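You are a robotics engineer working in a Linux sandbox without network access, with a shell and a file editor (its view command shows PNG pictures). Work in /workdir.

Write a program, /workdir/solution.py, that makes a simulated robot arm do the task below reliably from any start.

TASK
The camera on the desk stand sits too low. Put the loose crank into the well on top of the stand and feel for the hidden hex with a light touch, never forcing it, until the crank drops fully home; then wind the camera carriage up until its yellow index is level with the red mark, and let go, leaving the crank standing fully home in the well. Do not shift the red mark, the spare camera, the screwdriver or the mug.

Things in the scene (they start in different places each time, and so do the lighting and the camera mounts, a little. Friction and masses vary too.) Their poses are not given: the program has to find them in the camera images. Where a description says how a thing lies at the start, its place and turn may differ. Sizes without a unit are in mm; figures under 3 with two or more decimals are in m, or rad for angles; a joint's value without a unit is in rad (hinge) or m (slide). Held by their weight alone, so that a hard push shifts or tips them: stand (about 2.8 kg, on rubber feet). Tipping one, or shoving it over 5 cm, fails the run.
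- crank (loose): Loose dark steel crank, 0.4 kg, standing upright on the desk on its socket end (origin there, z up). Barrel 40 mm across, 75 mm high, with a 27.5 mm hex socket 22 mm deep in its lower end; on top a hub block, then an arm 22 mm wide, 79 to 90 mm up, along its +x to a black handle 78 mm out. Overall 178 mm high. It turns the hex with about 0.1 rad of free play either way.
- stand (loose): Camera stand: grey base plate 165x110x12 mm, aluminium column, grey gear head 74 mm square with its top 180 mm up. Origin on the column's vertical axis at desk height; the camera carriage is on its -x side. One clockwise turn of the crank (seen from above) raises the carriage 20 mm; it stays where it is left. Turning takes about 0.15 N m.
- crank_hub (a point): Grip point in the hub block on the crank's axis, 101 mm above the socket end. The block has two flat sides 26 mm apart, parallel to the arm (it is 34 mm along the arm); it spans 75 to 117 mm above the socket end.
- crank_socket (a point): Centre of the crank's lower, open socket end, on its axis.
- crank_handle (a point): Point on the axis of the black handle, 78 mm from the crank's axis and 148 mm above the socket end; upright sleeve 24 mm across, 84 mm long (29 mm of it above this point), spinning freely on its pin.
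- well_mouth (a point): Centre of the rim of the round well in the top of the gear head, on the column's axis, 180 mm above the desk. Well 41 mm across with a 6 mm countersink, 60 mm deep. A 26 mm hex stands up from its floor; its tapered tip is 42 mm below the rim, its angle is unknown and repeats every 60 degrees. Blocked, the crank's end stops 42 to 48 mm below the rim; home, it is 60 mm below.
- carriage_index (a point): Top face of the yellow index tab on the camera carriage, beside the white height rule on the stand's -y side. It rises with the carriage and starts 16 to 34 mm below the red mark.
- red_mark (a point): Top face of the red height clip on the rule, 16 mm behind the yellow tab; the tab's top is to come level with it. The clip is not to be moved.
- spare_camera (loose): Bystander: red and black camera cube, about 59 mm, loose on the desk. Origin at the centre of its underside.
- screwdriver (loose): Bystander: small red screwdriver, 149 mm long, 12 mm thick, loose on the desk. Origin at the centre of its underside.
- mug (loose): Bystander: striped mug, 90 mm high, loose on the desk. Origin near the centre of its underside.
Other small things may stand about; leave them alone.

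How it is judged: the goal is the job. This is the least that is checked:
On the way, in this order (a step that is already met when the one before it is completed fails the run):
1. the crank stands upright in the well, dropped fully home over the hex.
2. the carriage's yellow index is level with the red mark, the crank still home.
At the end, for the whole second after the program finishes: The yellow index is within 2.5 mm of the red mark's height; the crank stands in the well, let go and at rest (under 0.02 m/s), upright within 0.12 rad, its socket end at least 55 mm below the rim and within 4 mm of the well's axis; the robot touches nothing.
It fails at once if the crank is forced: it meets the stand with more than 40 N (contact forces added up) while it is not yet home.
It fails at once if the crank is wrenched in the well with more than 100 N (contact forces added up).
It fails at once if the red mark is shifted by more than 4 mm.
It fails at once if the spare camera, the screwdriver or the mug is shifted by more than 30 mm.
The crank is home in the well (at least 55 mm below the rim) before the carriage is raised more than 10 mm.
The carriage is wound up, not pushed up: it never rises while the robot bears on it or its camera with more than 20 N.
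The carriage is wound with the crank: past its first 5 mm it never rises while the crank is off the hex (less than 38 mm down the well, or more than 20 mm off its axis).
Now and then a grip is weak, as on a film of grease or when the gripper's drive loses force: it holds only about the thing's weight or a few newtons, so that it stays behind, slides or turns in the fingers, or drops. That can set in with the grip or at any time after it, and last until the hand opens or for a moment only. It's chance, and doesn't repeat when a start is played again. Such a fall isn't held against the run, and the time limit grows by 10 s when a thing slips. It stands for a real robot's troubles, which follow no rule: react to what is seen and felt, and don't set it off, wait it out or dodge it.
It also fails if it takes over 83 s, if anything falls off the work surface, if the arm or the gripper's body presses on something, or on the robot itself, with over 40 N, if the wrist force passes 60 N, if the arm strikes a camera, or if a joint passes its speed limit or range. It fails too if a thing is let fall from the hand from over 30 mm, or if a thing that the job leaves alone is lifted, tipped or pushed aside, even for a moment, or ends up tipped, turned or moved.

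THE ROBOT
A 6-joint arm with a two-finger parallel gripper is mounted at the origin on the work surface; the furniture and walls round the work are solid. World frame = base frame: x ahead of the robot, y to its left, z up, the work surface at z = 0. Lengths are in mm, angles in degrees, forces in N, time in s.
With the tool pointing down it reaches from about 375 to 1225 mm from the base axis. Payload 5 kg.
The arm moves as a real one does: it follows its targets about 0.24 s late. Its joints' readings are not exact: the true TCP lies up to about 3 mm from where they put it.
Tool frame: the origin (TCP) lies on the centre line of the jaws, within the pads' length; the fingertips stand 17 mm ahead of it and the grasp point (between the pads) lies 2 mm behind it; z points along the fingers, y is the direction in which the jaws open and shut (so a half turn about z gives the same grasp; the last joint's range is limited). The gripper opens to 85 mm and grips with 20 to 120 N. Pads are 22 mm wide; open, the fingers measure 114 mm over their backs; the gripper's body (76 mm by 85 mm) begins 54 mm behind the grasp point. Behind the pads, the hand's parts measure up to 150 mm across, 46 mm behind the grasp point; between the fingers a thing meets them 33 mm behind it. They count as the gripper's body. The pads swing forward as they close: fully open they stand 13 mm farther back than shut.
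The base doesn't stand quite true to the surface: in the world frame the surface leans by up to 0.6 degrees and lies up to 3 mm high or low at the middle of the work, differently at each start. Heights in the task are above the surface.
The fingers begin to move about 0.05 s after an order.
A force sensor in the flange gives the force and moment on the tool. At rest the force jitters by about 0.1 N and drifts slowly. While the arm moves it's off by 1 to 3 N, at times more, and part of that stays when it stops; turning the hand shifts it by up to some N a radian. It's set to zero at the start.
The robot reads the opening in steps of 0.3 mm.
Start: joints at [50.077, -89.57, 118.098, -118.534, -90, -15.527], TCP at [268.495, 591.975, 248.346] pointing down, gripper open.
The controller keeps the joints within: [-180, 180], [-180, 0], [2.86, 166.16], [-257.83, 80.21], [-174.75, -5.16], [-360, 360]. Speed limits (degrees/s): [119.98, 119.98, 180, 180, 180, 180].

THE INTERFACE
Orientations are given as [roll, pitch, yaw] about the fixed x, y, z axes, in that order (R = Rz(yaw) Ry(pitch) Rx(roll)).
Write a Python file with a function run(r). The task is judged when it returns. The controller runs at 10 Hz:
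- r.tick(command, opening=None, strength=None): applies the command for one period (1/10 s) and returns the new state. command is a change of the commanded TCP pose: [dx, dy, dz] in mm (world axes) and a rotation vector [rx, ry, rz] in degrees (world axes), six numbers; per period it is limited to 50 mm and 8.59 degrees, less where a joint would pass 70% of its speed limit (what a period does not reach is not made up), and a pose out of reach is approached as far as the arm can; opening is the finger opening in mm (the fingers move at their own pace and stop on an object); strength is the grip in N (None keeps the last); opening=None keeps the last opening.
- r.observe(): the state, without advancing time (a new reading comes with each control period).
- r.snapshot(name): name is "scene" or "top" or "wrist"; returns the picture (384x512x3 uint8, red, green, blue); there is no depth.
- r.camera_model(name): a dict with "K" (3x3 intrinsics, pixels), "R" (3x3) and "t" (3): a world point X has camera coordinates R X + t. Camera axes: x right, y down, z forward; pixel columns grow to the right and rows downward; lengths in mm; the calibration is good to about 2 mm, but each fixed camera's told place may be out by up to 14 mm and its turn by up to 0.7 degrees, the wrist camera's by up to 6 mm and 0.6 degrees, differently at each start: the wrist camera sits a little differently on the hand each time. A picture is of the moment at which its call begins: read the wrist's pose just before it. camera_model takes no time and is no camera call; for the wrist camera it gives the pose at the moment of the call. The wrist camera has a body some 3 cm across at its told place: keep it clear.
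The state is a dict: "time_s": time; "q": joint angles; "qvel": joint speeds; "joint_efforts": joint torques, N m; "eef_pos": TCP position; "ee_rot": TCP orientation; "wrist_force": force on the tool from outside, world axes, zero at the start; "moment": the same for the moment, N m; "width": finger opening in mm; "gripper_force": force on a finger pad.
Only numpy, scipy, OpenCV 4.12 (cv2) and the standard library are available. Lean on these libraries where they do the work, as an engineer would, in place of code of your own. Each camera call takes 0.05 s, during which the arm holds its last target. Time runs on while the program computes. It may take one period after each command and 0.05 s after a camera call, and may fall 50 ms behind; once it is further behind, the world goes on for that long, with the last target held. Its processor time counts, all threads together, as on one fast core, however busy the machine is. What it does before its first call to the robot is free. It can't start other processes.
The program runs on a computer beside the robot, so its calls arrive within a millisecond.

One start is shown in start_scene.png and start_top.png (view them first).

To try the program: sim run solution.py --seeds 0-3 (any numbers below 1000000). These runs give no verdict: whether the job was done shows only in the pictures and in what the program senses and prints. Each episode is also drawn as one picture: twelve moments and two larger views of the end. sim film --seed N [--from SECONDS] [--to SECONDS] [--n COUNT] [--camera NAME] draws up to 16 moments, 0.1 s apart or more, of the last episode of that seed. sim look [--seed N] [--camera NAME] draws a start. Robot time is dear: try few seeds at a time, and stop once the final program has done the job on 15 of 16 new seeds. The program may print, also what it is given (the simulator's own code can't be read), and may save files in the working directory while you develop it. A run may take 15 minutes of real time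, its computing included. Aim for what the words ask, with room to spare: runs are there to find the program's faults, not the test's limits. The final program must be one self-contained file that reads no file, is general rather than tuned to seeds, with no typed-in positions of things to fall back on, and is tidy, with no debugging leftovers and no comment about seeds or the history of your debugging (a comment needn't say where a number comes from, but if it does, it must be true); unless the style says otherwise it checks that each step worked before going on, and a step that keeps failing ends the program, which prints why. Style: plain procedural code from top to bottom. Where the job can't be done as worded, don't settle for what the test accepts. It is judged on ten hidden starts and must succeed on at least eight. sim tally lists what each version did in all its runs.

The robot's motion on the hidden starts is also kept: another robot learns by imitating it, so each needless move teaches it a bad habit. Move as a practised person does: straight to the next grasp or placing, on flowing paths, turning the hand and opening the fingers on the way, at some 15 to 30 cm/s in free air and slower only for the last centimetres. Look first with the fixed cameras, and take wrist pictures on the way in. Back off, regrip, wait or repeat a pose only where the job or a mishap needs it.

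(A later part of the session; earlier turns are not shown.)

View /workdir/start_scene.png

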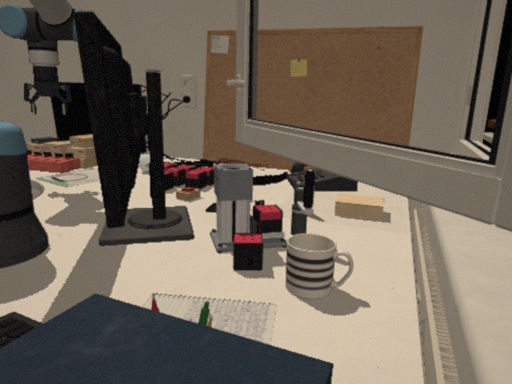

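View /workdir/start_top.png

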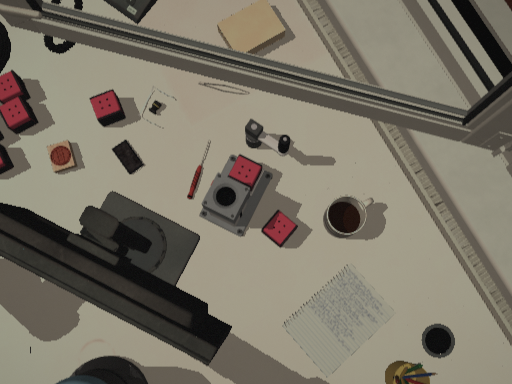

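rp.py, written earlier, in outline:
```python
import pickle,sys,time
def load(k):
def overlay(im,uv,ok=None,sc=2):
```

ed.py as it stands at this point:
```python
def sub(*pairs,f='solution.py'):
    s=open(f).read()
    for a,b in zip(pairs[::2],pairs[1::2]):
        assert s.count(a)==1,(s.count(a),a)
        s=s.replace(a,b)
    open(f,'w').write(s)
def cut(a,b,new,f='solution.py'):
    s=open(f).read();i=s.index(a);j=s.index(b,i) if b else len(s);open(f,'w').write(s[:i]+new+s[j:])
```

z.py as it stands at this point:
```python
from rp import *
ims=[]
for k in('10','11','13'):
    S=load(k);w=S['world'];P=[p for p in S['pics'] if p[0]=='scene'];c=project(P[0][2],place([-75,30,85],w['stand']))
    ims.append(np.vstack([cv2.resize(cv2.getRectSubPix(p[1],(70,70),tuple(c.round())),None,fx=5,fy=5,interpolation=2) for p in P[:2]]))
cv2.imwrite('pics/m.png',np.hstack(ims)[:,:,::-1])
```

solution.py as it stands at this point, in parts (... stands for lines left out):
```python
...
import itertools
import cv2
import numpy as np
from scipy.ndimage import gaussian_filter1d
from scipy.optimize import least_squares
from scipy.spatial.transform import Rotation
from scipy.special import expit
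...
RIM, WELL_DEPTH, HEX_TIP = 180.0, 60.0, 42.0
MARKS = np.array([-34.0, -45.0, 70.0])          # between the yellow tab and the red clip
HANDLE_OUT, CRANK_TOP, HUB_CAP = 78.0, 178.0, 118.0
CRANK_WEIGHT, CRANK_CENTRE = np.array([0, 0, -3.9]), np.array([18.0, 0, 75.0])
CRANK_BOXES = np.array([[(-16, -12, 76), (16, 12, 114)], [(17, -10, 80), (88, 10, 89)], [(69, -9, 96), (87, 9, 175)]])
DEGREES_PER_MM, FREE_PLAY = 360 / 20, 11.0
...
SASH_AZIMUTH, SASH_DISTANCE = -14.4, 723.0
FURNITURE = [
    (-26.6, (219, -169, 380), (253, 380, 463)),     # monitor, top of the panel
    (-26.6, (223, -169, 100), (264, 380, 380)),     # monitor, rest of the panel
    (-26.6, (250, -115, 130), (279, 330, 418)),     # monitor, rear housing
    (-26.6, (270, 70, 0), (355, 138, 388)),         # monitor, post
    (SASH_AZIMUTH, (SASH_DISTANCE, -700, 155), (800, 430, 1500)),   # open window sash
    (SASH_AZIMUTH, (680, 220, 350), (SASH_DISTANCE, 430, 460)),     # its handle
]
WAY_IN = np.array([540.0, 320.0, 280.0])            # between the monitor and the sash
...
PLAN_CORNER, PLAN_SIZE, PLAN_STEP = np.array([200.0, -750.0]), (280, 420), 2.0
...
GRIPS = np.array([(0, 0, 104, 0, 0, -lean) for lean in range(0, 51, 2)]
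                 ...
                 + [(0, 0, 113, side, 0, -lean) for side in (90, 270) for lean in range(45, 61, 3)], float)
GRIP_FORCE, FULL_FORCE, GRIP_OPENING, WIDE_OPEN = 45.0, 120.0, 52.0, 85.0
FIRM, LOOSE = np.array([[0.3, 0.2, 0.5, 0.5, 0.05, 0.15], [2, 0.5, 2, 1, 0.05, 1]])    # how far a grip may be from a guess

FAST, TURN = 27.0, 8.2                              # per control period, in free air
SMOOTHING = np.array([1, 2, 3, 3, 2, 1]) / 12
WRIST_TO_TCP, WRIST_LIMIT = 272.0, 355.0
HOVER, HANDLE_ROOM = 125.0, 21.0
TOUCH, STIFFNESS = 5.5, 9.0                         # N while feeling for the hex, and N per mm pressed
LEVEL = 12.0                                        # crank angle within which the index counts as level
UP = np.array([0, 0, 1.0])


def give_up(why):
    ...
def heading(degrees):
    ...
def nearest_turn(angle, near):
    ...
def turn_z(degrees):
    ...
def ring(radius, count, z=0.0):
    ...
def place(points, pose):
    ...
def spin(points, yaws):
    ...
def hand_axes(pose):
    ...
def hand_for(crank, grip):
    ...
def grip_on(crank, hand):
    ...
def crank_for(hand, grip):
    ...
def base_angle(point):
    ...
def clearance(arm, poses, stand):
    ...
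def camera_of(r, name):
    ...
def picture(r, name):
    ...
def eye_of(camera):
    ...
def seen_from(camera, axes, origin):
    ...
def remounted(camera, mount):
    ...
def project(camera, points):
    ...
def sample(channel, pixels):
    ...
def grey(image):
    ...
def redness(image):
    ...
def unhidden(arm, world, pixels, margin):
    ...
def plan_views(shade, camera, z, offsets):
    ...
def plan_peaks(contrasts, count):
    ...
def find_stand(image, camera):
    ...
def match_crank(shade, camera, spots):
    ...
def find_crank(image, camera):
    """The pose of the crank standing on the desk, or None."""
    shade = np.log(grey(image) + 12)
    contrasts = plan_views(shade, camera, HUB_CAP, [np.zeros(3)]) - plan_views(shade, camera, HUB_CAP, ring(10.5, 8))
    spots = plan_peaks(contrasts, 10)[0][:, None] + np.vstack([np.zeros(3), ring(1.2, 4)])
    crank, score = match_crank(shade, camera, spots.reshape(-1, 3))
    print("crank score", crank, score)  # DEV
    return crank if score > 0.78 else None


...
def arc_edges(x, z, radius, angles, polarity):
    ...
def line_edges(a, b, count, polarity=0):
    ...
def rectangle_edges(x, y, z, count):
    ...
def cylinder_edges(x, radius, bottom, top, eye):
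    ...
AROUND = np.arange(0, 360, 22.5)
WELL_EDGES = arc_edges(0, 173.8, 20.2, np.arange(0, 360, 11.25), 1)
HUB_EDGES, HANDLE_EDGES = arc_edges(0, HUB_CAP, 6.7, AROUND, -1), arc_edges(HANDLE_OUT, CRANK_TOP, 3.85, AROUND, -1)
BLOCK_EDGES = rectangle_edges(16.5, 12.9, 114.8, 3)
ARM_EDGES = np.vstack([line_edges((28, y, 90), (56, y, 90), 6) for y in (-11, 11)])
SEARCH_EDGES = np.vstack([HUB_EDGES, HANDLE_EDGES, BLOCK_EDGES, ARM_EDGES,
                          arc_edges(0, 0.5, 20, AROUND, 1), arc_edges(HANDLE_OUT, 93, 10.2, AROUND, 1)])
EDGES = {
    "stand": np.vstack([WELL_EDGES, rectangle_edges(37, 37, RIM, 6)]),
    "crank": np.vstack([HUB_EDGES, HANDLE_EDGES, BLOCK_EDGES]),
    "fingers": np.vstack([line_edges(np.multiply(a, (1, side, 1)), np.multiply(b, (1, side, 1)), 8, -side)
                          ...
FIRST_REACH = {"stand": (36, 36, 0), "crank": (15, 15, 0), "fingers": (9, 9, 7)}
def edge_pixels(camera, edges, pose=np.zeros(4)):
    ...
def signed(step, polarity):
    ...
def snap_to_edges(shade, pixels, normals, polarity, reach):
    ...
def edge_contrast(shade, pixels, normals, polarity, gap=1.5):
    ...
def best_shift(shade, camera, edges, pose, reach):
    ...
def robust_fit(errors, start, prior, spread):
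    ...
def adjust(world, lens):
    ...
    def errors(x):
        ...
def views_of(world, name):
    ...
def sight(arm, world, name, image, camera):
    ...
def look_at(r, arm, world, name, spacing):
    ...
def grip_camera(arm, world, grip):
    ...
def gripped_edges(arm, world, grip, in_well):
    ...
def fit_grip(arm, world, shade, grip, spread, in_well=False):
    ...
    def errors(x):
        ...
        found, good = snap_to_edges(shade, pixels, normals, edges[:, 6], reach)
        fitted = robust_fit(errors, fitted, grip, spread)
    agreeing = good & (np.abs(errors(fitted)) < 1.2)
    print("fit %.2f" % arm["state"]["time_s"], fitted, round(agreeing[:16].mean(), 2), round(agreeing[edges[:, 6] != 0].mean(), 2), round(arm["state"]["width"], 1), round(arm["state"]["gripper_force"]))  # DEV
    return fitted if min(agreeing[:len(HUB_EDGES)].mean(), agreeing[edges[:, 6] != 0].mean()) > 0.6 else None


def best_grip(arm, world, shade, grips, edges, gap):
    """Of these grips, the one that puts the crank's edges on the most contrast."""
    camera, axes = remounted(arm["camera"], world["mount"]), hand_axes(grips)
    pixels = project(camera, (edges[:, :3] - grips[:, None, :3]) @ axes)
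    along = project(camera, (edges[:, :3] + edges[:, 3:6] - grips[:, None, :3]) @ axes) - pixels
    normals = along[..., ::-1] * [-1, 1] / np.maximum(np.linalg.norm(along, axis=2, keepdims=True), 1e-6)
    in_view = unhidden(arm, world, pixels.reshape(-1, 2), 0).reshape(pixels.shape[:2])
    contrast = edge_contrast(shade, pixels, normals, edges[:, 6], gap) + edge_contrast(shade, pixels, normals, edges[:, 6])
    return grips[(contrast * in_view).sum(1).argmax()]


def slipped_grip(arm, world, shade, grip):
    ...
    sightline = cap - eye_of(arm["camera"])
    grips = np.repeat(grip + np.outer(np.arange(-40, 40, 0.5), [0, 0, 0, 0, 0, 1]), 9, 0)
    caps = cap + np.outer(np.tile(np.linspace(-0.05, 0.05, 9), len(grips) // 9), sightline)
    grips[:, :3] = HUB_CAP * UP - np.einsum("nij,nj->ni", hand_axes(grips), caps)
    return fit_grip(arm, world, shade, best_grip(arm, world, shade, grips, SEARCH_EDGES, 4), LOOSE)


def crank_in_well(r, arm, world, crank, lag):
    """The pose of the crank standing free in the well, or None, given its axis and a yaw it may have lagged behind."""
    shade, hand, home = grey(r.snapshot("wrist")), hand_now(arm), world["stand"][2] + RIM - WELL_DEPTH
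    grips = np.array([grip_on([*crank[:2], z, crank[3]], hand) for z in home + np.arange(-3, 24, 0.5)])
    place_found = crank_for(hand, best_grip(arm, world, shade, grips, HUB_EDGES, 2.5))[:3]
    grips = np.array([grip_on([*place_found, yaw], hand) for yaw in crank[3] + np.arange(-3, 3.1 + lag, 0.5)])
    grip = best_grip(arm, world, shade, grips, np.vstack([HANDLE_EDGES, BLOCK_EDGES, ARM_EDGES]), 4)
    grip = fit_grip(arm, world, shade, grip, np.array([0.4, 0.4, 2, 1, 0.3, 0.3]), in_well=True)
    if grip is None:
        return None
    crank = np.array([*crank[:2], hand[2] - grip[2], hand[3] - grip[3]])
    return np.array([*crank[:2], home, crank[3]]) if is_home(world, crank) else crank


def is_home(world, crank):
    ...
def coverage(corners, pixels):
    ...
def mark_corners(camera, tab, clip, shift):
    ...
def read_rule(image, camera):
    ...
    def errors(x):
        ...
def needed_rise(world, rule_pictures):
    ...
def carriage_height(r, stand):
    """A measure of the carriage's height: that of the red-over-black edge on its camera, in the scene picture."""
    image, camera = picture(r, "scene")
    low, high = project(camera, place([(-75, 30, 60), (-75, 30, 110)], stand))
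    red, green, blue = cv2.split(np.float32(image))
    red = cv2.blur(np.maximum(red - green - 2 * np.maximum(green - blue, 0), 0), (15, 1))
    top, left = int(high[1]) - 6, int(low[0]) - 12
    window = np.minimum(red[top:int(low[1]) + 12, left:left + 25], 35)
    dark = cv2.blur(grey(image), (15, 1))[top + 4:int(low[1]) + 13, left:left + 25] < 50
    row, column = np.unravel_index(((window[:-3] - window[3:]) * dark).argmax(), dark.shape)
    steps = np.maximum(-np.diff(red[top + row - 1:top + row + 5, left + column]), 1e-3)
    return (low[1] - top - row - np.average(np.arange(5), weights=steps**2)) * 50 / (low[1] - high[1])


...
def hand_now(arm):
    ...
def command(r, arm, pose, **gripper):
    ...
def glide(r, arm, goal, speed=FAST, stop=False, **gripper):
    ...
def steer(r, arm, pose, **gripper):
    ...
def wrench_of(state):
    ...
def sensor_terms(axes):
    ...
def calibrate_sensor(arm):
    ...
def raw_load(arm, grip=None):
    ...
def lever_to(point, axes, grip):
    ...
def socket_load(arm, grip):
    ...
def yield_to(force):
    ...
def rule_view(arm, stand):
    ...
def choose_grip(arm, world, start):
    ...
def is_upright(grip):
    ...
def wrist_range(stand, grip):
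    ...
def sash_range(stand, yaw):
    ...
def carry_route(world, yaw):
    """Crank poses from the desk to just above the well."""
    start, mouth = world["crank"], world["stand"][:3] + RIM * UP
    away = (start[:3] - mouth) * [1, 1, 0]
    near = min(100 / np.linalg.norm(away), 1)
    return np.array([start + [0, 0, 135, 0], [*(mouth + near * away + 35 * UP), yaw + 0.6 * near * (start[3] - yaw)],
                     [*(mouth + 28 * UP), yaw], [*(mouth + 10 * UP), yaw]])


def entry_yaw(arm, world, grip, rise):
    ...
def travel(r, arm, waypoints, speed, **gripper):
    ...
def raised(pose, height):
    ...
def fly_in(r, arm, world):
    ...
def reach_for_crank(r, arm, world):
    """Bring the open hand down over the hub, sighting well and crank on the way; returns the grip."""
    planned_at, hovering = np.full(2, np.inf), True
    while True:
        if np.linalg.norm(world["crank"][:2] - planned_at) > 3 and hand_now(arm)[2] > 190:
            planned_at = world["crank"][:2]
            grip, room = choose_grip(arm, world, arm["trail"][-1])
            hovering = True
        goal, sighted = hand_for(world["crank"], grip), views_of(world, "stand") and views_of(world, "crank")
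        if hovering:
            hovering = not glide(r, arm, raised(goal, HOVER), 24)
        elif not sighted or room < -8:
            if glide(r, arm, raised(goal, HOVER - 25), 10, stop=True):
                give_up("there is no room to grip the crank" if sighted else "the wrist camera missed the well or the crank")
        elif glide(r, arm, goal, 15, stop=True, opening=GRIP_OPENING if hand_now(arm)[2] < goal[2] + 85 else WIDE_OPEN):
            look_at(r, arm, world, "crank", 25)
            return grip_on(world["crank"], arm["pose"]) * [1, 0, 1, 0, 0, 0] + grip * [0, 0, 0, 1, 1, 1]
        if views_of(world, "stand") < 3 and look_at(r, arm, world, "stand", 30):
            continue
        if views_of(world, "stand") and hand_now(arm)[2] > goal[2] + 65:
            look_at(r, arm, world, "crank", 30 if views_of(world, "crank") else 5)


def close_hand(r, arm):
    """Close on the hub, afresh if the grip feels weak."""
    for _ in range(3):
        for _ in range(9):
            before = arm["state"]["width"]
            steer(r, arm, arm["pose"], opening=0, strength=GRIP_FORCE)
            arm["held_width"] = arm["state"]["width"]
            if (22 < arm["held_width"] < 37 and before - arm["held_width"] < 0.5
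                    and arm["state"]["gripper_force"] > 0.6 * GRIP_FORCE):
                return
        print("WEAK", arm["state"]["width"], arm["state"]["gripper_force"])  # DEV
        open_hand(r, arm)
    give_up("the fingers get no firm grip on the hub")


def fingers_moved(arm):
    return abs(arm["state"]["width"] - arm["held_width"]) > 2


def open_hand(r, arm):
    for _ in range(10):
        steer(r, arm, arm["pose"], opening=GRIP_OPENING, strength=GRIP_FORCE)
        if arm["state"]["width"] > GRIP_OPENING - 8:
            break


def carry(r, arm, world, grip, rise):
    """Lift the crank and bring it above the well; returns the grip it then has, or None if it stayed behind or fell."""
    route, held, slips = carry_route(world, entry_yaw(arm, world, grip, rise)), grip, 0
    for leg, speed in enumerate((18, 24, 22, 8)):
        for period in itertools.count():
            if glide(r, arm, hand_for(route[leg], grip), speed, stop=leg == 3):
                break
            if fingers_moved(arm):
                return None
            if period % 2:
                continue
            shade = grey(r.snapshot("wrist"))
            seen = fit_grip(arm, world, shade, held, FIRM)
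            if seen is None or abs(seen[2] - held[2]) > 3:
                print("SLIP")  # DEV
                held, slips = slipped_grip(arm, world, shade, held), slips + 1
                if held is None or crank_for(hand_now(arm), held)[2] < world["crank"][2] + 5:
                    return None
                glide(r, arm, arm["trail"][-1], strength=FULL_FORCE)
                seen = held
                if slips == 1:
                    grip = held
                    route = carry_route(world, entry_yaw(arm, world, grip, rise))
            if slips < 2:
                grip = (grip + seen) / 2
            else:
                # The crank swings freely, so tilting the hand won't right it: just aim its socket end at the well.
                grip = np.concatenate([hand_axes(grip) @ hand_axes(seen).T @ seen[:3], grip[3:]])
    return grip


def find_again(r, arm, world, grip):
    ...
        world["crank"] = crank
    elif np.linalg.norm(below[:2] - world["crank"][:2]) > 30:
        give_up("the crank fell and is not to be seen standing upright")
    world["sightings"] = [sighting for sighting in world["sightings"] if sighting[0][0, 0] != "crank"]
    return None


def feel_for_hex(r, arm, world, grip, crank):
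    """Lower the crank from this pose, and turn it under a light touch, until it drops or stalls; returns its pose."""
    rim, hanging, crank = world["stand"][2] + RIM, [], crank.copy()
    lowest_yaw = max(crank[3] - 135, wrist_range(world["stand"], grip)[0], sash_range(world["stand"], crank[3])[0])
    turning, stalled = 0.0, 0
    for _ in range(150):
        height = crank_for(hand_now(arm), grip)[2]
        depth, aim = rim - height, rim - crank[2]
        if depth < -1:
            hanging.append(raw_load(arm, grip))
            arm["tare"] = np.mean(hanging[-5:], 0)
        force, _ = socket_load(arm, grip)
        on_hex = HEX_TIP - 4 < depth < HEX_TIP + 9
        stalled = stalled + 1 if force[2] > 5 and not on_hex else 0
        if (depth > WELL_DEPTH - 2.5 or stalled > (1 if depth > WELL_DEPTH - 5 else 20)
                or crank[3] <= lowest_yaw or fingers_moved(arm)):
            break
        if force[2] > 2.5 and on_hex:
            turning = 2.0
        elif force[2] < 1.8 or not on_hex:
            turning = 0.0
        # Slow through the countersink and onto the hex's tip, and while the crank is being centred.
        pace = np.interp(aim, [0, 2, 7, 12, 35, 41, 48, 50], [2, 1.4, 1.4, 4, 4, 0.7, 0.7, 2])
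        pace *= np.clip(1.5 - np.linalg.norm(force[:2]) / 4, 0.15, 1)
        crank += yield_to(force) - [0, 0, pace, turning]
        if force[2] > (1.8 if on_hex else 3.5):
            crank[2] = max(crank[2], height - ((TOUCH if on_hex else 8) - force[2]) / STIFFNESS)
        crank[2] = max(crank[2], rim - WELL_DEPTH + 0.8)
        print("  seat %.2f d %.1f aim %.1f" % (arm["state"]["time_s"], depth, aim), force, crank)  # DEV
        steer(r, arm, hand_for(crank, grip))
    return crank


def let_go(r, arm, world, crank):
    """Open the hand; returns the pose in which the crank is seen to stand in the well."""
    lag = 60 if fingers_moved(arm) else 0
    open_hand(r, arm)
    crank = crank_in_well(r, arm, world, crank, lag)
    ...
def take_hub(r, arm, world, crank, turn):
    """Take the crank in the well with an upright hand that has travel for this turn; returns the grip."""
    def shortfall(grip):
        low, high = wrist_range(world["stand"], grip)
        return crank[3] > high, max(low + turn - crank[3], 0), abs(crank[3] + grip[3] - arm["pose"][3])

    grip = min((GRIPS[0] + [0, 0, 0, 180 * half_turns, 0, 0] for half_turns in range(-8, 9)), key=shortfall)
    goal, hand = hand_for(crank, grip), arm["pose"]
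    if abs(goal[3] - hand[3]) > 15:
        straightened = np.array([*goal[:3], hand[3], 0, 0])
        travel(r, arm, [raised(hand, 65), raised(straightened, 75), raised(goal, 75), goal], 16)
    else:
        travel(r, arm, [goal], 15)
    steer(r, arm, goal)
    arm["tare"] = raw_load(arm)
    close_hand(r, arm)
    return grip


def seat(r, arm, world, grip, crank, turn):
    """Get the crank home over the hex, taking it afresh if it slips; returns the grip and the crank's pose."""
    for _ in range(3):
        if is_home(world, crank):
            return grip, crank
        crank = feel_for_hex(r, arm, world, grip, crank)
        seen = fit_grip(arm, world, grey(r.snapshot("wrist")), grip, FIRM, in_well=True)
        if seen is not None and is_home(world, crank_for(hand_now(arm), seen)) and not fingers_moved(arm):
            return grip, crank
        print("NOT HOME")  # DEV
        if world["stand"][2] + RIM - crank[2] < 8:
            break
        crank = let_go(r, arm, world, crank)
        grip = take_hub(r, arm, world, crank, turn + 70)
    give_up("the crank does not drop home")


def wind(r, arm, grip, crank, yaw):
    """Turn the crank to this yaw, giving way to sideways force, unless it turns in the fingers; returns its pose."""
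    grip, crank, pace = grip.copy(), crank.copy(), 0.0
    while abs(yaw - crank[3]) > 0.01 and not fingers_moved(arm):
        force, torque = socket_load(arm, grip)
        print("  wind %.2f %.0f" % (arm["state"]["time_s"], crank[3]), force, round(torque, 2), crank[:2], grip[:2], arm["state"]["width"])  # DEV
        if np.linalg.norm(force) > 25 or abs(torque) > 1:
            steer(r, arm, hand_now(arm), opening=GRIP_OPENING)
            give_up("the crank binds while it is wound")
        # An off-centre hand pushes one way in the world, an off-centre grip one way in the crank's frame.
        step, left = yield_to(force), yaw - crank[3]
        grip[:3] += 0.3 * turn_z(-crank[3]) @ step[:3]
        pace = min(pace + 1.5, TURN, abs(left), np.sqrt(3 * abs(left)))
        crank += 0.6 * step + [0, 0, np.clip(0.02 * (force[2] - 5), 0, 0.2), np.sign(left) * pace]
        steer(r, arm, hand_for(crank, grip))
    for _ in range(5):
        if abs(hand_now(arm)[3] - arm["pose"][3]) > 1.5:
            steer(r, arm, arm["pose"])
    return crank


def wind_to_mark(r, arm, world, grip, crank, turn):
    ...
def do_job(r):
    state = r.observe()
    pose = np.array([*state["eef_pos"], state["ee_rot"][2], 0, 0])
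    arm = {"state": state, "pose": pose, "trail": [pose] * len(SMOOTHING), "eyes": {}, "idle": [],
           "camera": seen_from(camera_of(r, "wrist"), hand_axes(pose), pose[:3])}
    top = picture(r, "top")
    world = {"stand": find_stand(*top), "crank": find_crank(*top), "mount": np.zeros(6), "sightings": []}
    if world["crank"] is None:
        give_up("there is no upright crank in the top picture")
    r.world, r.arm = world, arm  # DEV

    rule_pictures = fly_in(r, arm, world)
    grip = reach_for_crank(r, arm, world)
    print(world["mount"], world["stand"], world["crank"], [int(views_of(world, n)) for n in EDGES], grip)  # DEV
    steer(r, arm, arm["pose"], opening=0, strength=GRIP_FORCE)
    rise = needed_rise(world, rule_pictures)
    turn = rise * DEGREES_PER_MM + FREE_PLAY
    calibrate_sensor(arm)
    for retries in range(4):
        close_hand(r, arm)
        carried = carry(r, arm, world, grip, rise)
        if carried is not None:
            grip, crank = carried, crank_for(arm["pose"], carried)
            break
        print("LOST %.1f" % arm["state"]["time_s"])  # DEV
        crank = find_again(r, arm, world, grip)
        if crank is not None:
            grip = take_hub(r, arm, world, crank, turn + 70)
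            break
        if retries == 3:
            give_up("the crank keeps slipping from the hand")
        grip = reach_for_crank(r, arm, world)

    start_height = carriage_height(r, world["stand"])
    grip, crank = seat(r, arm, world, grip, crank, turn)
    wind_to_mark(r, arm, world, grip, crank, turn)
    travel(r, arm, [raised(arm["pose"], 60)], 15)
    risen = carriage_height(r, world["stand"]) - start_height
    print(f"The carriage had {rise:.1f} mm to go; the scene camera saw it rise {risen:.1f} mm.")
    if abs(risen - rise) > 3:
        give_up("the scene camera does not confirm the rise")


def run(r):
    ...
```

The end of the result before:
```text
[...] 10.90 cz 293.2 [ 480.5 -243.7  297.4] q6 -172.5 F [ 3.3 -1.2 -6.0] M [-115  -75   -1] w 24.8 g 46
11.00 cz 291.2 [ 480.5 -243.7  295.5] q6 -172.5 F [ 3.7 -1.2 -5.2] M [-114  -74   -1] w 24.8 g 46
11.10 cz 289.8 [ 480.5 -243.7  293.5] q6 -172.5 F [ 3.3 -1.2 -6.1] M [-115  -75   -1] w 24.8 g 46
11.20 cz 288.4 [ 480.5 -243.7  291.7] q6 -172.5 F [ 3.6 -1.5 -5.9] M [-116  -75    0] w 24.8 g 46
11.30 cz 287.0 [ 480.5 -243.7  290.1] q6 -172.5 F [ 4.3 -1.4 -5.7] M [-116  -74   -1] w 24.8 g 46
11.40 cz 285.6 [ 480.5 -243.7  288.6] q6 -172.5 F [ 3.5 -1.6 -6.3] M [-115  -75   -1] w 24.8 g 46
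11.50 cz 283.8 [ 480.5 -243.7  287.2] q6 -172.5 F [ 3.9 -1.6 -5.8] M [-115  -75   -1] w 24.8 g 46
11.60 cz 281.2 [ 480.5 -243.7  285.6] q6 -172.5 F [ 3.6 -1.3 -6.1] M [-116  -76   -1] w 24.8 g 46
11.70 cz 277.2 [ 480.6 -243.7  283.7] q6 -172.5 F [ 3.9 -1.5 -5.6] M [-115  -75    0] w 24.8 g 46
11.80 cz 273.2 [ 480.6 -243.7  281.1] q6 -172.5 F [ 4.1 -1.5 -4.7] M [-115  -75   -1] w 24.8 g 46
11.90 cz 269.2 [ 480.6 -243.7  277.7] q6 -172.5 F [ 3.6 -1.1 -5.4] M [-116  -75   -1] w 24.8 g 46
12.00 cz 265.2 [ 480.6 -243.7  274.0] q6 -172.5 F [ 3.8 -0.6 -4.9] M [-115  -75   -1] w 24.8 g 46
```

```bash
cd /workdir && cat > z3.py <<'E'
from rp import *
class F:
    def __init__(s,p):s.p=p
    def camera_model(s,n):return s.p[2]
    def snapshot(s,n):return s.p[1]
ims=[]
for k in('0','3','7','8','18','4','22','10','11','13'):
    S=load(k);P=[p for p in S['pics'] if p[0]=='scene'];st=S['world']['stand']
    h=[carriage_height(F(p),st) for p in P];print(k,np.array(h),h[-1]-h[0])
    col=[]
    for p in P[:2]:
        c=project(p[2],place([(-75,30,85)],st))[0].astype(int)
        col.append(cv2.resize(p[1][c[1]-35:c[1]+35,c[0]-30:c[0]+30],None,fx=3,fy=3,interpolation=cv2.INTER_CUBIC))
    ims.append(np.vstack(col))
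cv2.imwrite('pics/m.png',np.hstack(ims)[:,:,::-1])
E
python z3.py; grep -h "carriage had" all.txt; grep -E "seat|wind" out.txt | sed -n 30,110p
```

View /workdir/pics/m.png

```text
0 [ 7.05 26.86] 19.808647552278615
3 [-6.75 25.12] 31.870721612028404
7 [-4.95 15.49] 20.4392080204423
8 [ 2.55 19.05] 16.50038981381708
18 [ 1.72 27.5 ] 25.777597434451337
4 [ 0.48 20.08] 19.600836512283447
22 [-10.67   8.38] 19.053075032201086
10 [12.71 58.08] 45.36849130491179
11 [-7.03  9.69] 16.722076265139517
13 [-0.44 28.29] 28.736650630812363
    The carriage had 19.9 mm to go; the scene camera saw it rise 19.0 mm.
    The carriage had 28.8 mm to go; the scene camera saw it rise 28.7 mm.
    The carriage had 18.2 mm to go; the scene camera saw it rise 16.7 mm.
    The carriage had 23.2 mm to go; the scene camera saw it rise 45.4 mm.
      seat 13.85 d 43.6 aim 43.6 [ 0.61 -0.69  4.29] [ 486.95 -250.19  136.09  297.87]
      seat 13.95 d 43.6 aim 43.7 [ 0.45 -0.61  4.65] [ 486.96 -250.2   136.12  295.87]
      seat 14.05 d 43.6 aim 43.7 [ 0.62 -1.09  7.02] [ 486.97 -250.22  136.36  293.87]
      seat 14.15 d 43.6 aim 43.4 [ 0.24 -0.48  5.34] [ 486.97 -250.22  136.18  291.87]
      seat 14.25 d 43.5 aim 43.6 [ 0.21 -0.49  4.6 ] [ 486.97 -250.22  136.14  289.87]
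      seat 14.35 d 43.5 aim 43.6 [ 0.23 -0.62  5.14] [ 486.98 -250.23  136.21  287.87]
      seat 14.45 d 43.5 aim 43.6 [ 0.13 -0.58  5.1 ] [ 486.98 -250.23  136.18  285.87]
      seat 14.55 d 43.6 aim 43.6 [ 0.09 -0.43  4.22] [ 486.98 -250.23  136.08  283.87]
      seat 14.65 d 43.6 aim 43.7 [ 0.07 -0.59  4.43] [ 486.98 -250.24  136.09  281.87]
      seat 14.75 d 43.6 aim 43.7 [ 0.15 -1.12  5.65] [ 486.98 -250.26  136.18  279.87]
      seat 14.85 d 43.7 aim 43.6 [ 0.06 -0.89  4.95] [ 486.98 -250.28  136.06  277.87]
      seat 14.95 d 43.7 aim 43.7 [ 0.13 -1.15  5.06] [ 486.99 -250.3   136.07  275.87]
      seat 15.05 d 43.7 aim 43.7 [ 0.1  -1.05  4.51] [ 486.99 -250.33  135.97  273.87]
      seat 15.15 d 43.7 aim 43.8 [ 0.11 -1.02  4.09] [ 486.99 -250.35  135.88  271.87]
      seat 15.25 d 43.8 aim 43.9 [ 0.16 -1.    3.64] [ 486.99 -250.37  135.76  269.87]
      seat 15.35 d 43.9 aim 44.0 [ 0.24 -1.34  3.03] [ 487.   -250.4   135.57  267.87]
      seat 15.45 d 44.0 aim 44.2 [ 0.49 -1.05  1.77] [ 487.01 -250.43  134.87  267.87]
      seat 15.55 d 44.3 aim 44.9 [ 0.13 -1.51  0.22] [ 487.01 -250.47  134.17  267.87]
      seat 15.65 d 44.6 aim 45.6 [ 0.05 -1.13 -0.45] [ 487.02 -250.49  133.47  267.87]
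      seat 15.75 d 45.1 aim 46.3 [-0.08 -0.93 -0.84] [ 487.01 -250.51  132.77  267.87]
      seat 15.85 d 45.7 aim 47.0 [-0.17 -1.33  0.28] [ 487.01 -250.54  132.07  267.87]
      seat 15.95 d 46.4 aim 47.7 [-0.22 -1.21 -0.1 ] [ 487.   -250.57  131.37  267.87]
      seat 16.05 d 47.1 aim 48.4 [-0.21 -1.26  0.09] [ 487.   -250.6   130.41  267.87]
      seat 16.15 d 47.8 aim 49.4 [-0.23 -1.27  0.19] [ 486.99 -250.63  128.82  267.87]
      seat 16.25 d 48.6 aim 51.0 [-0.23 -1.05 -0.33] [ 486.99 -250.66  126.82  267.87]
      seat 16.35 d 49.6 aim 53.0 [-0.23 -1.09 -0.23] [ 486.98 -250.68  124.82  267.87]
      seat 16.45 d 51.1 aim 55.0 [-0.21 -1.25  0.41] [ 486.98 -250.71  122.82  267.87]
      seat 16.55 d 52.8 aim 57.0 [-0.22 -1.28  0.39] [ 486.97 -250.74  120.82  267.87]
      seat 16.65 d 54.7 aim 59.0 [-0.21 -1.42  0.87] [ 486.97 -250.78  120.58  267.87]
      seat 16.75 d 56.6 aim 59.2 [-0.21 -1.23  0.29] [ 486.96 -250.81  120.58  267.87]
      wind 21.95 268 [-1.48  0.1   8.06] -0.01 [ 486.96 -250.81] [0. 0.] 25.284
      wind 22.05 266 [-1.9  0.   8.2] -0.01 [ 486.94 -250.81] [-0.   -0.01] 25.284
      wind 22.15 263 [-1.22 -0.52  6.3 ] -0.01 [ 486.91 -250.81] [ 0.   -0.03] 25.541999999999998
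      wind 22.25 259 [-0.54 -0.6   5.64] 0.03 [ 486.89 -250.81] [ 0.01 -0.04] 25.541999999999998
      wind 22.35 253 [-0.46 -0.67  5.06] 0.03 [ 486.88 -250.82] [ 0.01 -0.04] 25.541999999999998
      wind 22.45 245 [-2.29 -0.62  5.24] 0.06 [ 486.88 -250.83] [ 0.01 -0.04] 25.541999999999998
      wind 22.55 237 [-3.06 -0.43  5.16] 0.23 [ 486.83 -250.84] [ 0.03 -0.06] 25.541999999999998
      wind 22.65 229 [-3.24  0.03  5.  ] 0.23 [ 486.77 -250.85] [ 0.05 -0.08] 25.541999999999998
      wind 22.75 221 [-3.22  0.46  4.97] 0.24 [ 486.71 -250.85] [ 0.07 -0.11] 25.541999999999998
      wind 22.85 213 [-3.03  0.84  7.01] 0.25 [ 486.64 -250.84] [ 0.09 -0.13] 25.541999999999998
      wind 22.95 204 [-2.89  1.08  4.69] 0.27 [ 486.58 -250.82] [ 0.11 -0.15] 25.541999999999998
      wind 23.05 196 [-2.54  1.23  4.54] 0.28 [ 486.52 -250.8 ] [ 0.13 -0.18] 25.541999999999998
      wind 23.15 188 [-2.18  1.33  5.12] 0.31 [ 486.47 -250.77] [ 0.15 -0.19] 25.541999999999998
      wind 23.25 180 [-1.93  1.35  4.33] 0.32 [ 486.43 -250.75] [ 0.17 -0.21] 25.541999999999998
      wind 23.35 172 [-1.6   1.38  3.77] 0.32 [ 486.39 -250.72] [ 0.19 -0.22] 25.541999999999998
      wind 23.45 163 [-1.4   1.4   3.28] 0.37 [ 486.36 -250.7 ] [ 0.21 -0.23] 25.541999999999998
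      wind 23.55 155 [-1.22  1.47  4.98] 0.34 [ 486.34 -250.67] [ 0.22 -0.24] 25.541999999999998
      wind 23.65 147 [-1.1   1.58  3.85] 0.37 [ 486.32 -250.65] [ 0.24 -0.25] 25.541999999999998
      wind 23.75 139 [-0.98  1.7   3.09] 0.42 [ 486.3  -250.62] [ 0.25 -0.26] 25.541999999999998
      wind 23.85 131 [-0.81  1.65  3.32] 0.41 [ 486.28 -250.59] [ 0.27 -0.26] 25.541999999999998
      wind 23.95 122 [-0.79  1.65  3.72] 0.44 [ 486.27 -250.56] [ 0.29 -0.27] 25.541999999999998
      wind 24.05 114 [-0.69  1.65  2.43] 0.45 [ 486.25 -250.53] [ 0.3  -0.27] 25.541999999999998
      wind 24.15 106 [-0.67  1.61  4.04] 0.46 [ 486.24 -250.5 ] [ 0.32 -0.27] 25.541999999999998
      wind 24.25 98 [-0.54  1.57  4.66] 0.48 [ 486.23 -250.47] [ 0.33 -0.27] 25.541999999999998
      wind 24.35 90 [-0.52  1.59  3.88] 0.46 [ 486.22 -250.45] [ 0.35 -0.26] 25.541999999999998
      wind 24.45 81 [-0.45  1.63  5.02] 0.49 [ 486.21 -250.42] [ 0.36 -0.26] 25.541999999999998
      wind 24.55 73 [-0.38  1.72  4.33] 0.5 [ 486.2  -250.39] [ 0.37 -0.25] 25.541999999999998
      wind 24.65 65 [-0.29  1.76  4.27] 0.51 [ 486.2  -250.36] [ 0.39 -0.25] 25.541999999999998
      wind 24.75 57 [-0.14  1.84  4.79] 0.47 [ 486.19 -250.33] [ 0.4  -0.24] 25.541999999999998
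      wind 24.85 49 [0.06 1.89 4.4 ] 0.49 [ 486.19 -250.3 ] [ 0.41 -0.23] 25.541999999999998
      wind 24.95 40 [0.2  1.84 4.38] 0.47 [ 486.19 -250.27] [ 0.42 -0.22] 25.541999999999998
      wind 25.05 32 [0.46 1.78 4.03] 0.47 [ 486.19 -250.24] [ 0.44 -0.21] 25.541999999999998
      wind 25.15 24 [0.65 1.62 4.32] 0.45 [ 486.2 -250.2] [ 0.45 -0.19] 25.541999999999998
      wind 25.25 16 [0.87 1.5  3.04] 0.45 [ 486.21 -250.18] [ 0.46 -0.18] 25.541999999999998
      wind 25.35 8 [1.05 1.33 2.79] 0.4 [ 486.23 -250.15] [ 0.47 -0.17] 25.541999999999998
      wind 25.45 -1 [1.14 1.12 3.43] 0.38 [ 486.25 -250.13] [ 0.48 -0.16] 25.541999999999998
      wind 25.55 -9 [1.23 0.92 1.5 ] 0.39 [ 486.27 -250.11] [ 0.49 -0.15] 25.541999999999998
      wind 25.65 -17 [1.25 0.66 1.98] 0.37 [ 486.29 -250.1 ] [ 0.5  -0.15] 25.541999999999998
      wind 25.75 -25 [1.2  0.37 3.64] 0.36 [ 486.3  -250.08] [ 0.5  -0.14] 25.541999999999998
      wind 25.85 -33 [1.2  0.12 2.63] 0.3 [ 486.32 -250.08] [ 0.51 -0.13] 25.541999999999998
      wind 25.95 -42 [ 1.04 -0.1   3.1 ] 0.31 [ 486.34 -250.08] [ 0.52 -0.13] 25.541999999999998
      wind 26.05 -50 [ 1.   -0.21  1.23] 0.29 [ 486.35 -250.08] [ 0.52 -0.12] 25.541999999999998
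      wind 26.15 -58 [ 0.85 -0.35  2.19] 0.28 [ 486.36 -250.08] [ 0.53 -0.12] 25.541999999999998
      wind 26.25 -66 [ 0.81 -0.46  1.32] 0.25 [ 486.37 -250.09] [ 0.53 -0.12] 25.541999999999998
      wind 26.35 -74 [ 0.68 -0.55  2.94] 0.26 [ 486.38 -250.09] [ 0.54 -0.11] 25.541999999999998
      wind 26.45 -83 [ 0.59 -0.51  3.33] 0.23 [ 486.39 -250.1 ] [ 0.54 -0.11] 25.541999999999998
      wind 26.55 -91 [ 0.51 -0.6   2.09] 0.23 [ 486.39 -250.1 ] [ 0.54 -0.11] 25.541999999999998
      wind 26.65 -99 [ 0.42 -0.61  1.84] 0.22 [ 486.4  -250.11] [ 0.55 -0.11] 25.541999999999998
      wind 26.75 -107 [ 0.32 -0.53  3.01] 0.22 [ 486.4  -250.11] [ 0.55 -0.1 ] 25.541999999999998
      wind 26.85 -115 [ 0.28 -0.5   2.38] 0.23 [ 486.4  -250.11] [ 0.55 -0.1 ] 25.541999999999998
      wind 26.95 -124 [ 0.23 -0.49  2.95] 0.23 [ 486.4  -250.11] [ 0.55 -0.1 ] 25.541999999999998
```

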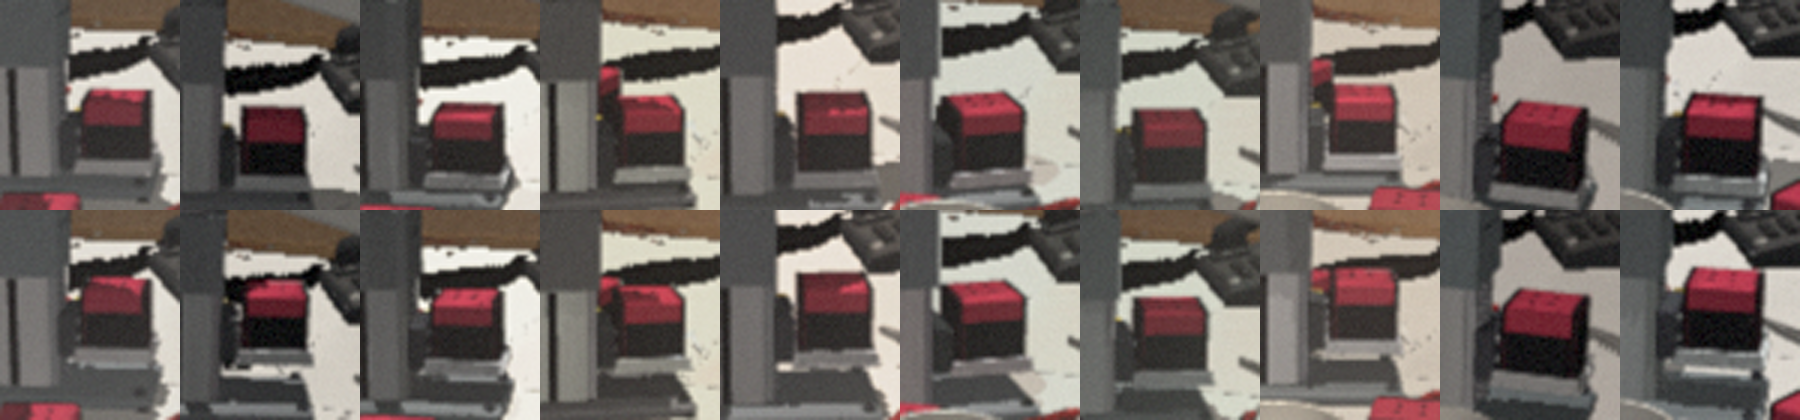

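```bash
cd /workdir && cat > e1.py <<'E'
from ed import *
sub("left:left + 25] < 50","left:left + 25] < 85")
cut("def close_hand(r, arm):","def fingers_moved",'''def holds_firmly(arm):
    return arm["state"]["gripper_force"] > 0.6 * GRIP_FORCE


def close_hand(r, arm):
    """Close on the hub, afresh if the grip feels weak."""
    for _ in range(3):
        for _ in range(9):
            before = arm["state"]["width"]
            steer(r, arm, arm["pose"], opening=0, strength=GRIP_FORCE)
            arm["held_width"] = arm["state"]["width"]
            if 22 < arm["held_width"] < 37 and before - arm["held_width"] < 0.5 and holds_firmly(arm):
                return
        print("WEAK", arm["state"]["width"], arm["state"]["gripper_force"])  # DEV
        open_hand(r, arm)
    give_up("the fingers get no firm grip on the hub")


''')
cut("def carry(r, arm, world, grip, rise):","def feel_for_hex",'''def pick_up(r, arm):
    """Close on the hub and start to lift, taking hold afresh if the grip fails before the crank has left the desk."""
    down = arm["pose"]
    for _ in range(3):
        close_hand(r, arm)
        while holds_firmly(arm):
            if hand_now(arm)[2] > down[2] + 3:
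                return
            glide(r, arm, raised(down, LIFT), 18)
        print("WEAK LIFT", arm["state"]["width"], arm["state"]["gripper_force"])  # DEV
        for _ in range(2):
            steer(r, arm, down)
        open_hand(r, arm)
    give_up("the grip keeps failing as the crank is lifted")


def carry(r, arm, world, grip, rise):
    """Take the crank from the desk to just above the well; returns the grip it then has, or None if it was lost."""
    steer(r, arm, arm["pose"], opening=0, strength=GRIP_FORCE)
    route, held, slips = carry_route(world, entry_yaw(arm, world, grip, rise)), grip, 0
    pick_up(r, arm)
    for leg, speed in enumerate((18, 24, 22, 8)):
        for period in itertools.count():
            squeeze = FULL_FORCE if slips or not holds_firmly(arm) else None
            if glide(r, arm, hand_for(route[leg], grip), speed, stop=leg == 3, strength=squeeze):
                break
            if fingers_moved(arm):
                return None
            if period % 2:
                continue
            shade = grey(r.snapshot("wrist"))
            seen = fit_grip(arm, world, shade, held, FIRM)
            if not agrees(seen, held):
                print("SLIP")  # DEV
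                seen, slips = slipped_grip(arm, world, shade, held), slips + 1
                if seen is None or crank_for(hand_now(arm), seen)[2] < world["crank"][2] + 5:
                    return None
                held = seen
                if slips == 1:
                    grip = held
                    route = carry_route(world, entry_yaw(arm, world, grip, rise))
            if slips < 2:
                grip = (grip + seen) / 2
            else:
                # The crank swings freely, so tilting the hand won't right it: just aim its socket end at the well.
                grip = np.concatenate([hand_axes(grip) @ hand_axes(seen).T @ seen[:3], grip[3:]])
    return grip


def find_again(r, arm, world, grip):
    """After losing the crank: its pose if it fell into the well, or None if it is to be sought where it stood."""
    below = crank_for(hand_now(arm), grip)
    if np.linalg.norm(below[:2] - world["stand"][:2]) < 30:
        travel(r, arm, [arm["trail"][-1]], FAST, opening=GRIP_OPENING, strength=GRIP_FORCE)
        crank = crank_in_well(r, arm, world, np.array([*world["stand"][:3], below[3] - 15]), 30)
        if crank is not None:
            return crank
    if np.linalg.norm(below[:2] - world["crank"][:2]) > 30:
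        give_up("the crank fell from the hand, and it can only be taken standing upright")
    glide(r, arm, arm["trail"][-1], opening=WIDE_OPEN, strength=GRIP_FORCE)
    world["sightings"] = [sighting for sighting in world["sightings"] if sighting[0][0, 0] != "crank"]
    return None


''')
sub('''def best_grip(arm''','''def agrees(seen, grip):
    return seen is not None and abs(seen[2] - grip[2]) < 3


def best_grip(arm''',
'start + [0, 0, 135, 0]','start + [0, 0, LIFT, 0]',
'HOVER, HANDLE_ROOM = 125.0, 21.0','HOVER, LIFT, HANDLE_ROOM = 125.0, 135.0, 21.0',
'''        if np.linalg.norm(world["crank"][:2] - planned_at) > 3 and hand_now(arm)[2] > 190:''',
'''        if grip is None or (np.linalg.norm(world["crank"][:2] - planned_at) > 3 and hand_now(arm)[2] > 190):''',
'planned_at, hovering = np.full(2, np.inf), True','grip, planned_at = None, None',
'''    for _ in range(150):
        height''','''    for period in range(150):
        height''',
'''        steer(r, arm, hand_for(crank, grip))
    return crank


def let_go''','''        steer(r, arm, hand_for(crank, grip))
        # In a weak grip the crank could drop home unfelt, and the search would wind the carriage.
        if turning and period % 4 == 0 and not agrees(grip_in_well(r, arm, world, grip), grip):
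            print("MOVED IN HAND")  # DEV
            break
    return crank


def let_go''',
'''        seen = fit_grip(arm, world, grey(r.snapshot("wrist")), grip, FIRM, in_well=True)
        if seen is not None and is_home''','''        seen = grip_in_well(r, arm, world, grip)
        if agrees(seen, grip) and is_home''',
'''def crank_in_well(r''','''def grip_in_well(r, arm, world, grip):
    return fit_grip(arm, world, grey(r.snapshot("wrist")), grip, FIRM, in_well=True)


def crank_in_well(r''',
'''        if world["stand"][2] + RIM - crank[2] < 8:
            break''','''        if world["stand"][2] + RIM - crank[2] < 8 and not fingers_moved(arm):
            give_up("the crank does not enter the well")''',
'''        close_hand(r, arm)
        carried =''','''        carried =''',
'''    steer(r, arm, arm["pose"], opening=0, strength=GRIP_FORCE)
    rise =''','''    steer(r, arm, arm["pose"], opening=0, strength=GRIP_FORCE)
    rise =''')
sub('''    steer(r, arm, arm["pose"], opening=0, strength=GRIP_FORCE)
    route, held''','''    route, held''',
'return crank if score > 0.78 else None','return crank if score > 0.78 else None')
E
python e1.py; python z3.py; grep -n "seed 10" -A14 out.txt | head -30
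```

```text
0 [ 7.05 26.86] 19.808647552278615
3 [-6.75 25.12] 31.870721612028404
7 [-4.95 15.49] 20.4392080204423
8 [ 2.55 19.05] 16.50038981381708
18 [ 1.72 27.5 ] 25.777597434451337
4 [ 0.48 20.08] 19.600836512283447
22 [-10.67   8.38] 19.053075032201086
10 [12.43 34.98] 22.549760645372032
11 [-7.03  9.69] 16.722076265139517
13 [-0.44 28.29] 28.736650630812363
307:seed 10: ran (25.7 s)
308-  peaks (forces smoothed over 0.04 s; joint_speed as a share of its limit): {'wrist_N': 8.23, 'joint_speed': 0.57}
309-  printed:
310-    KEY 272664
311-    crank score [ 360.  -316.8    0.   338. ] 0.904059336229431
312-    grip [  -8.07    0.    114.12 -180.      0.    -22.  ] 18 [ 352.52 -313.78  114.12  158.      0.    -22.  ]
313-    grip [  -8.07    0.    114.12 -180.      0.    -22.  ] 18 [ 352.52 -313.78  114.12  158.      0.    -22.  ]
314-    grip [  -8.07    0.    114.12 -180.      0.    -22.  ] 19 [ 353.62 -318.47  113.04  159.19    0.    -22.  ]
315-    [ 2.03 -3.4  -3.26 -0.14 -0.52 -0.18] [ 506.08 -119.21    1.1   141.38] [ 361.33 -318.96    1.98  337.59] [3, 6, 1] [  -8.15    0.    114.23 -180.      0.    -22.  ]
316-    22.9 23.0 23.2 23.3 23.4 room 42 entry 338 290 338
317-    fit 7.50 [  -7.99   -0.08  114.22 -179.7    -0.    -21.77] 1.0 0.96 25.0 45
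318-    fit 7.75 [  -7.99   -0.06  114.34 -179.68   -0.01  -21.84] 1.0 0.88 25.0 44
319-    fit 8.00 [  -7.97   -0.08  114.21 -179.69    0.    -21.71] 1.0 0.85 25.0 44
320-    fit 8.25 [  -8.01   -0.08  114.3  -179.71   -0.01  -21.81] 1.0 0.96 25.0 44
321-    fit 8.50 [  -8.01   -0.04  114.3  -179.76   -0.01  -21.88] 1.0 0.92 25.0 44
--
439:seed 10 drawn, picture: /workdir/pics/film_47_10.png
440-seed 11 drawn, picture: /workdir/pics/film_47_11.png
441-seed 13 drawn, picture: /workdir/pics/film_47_13.png
442-4 run
```

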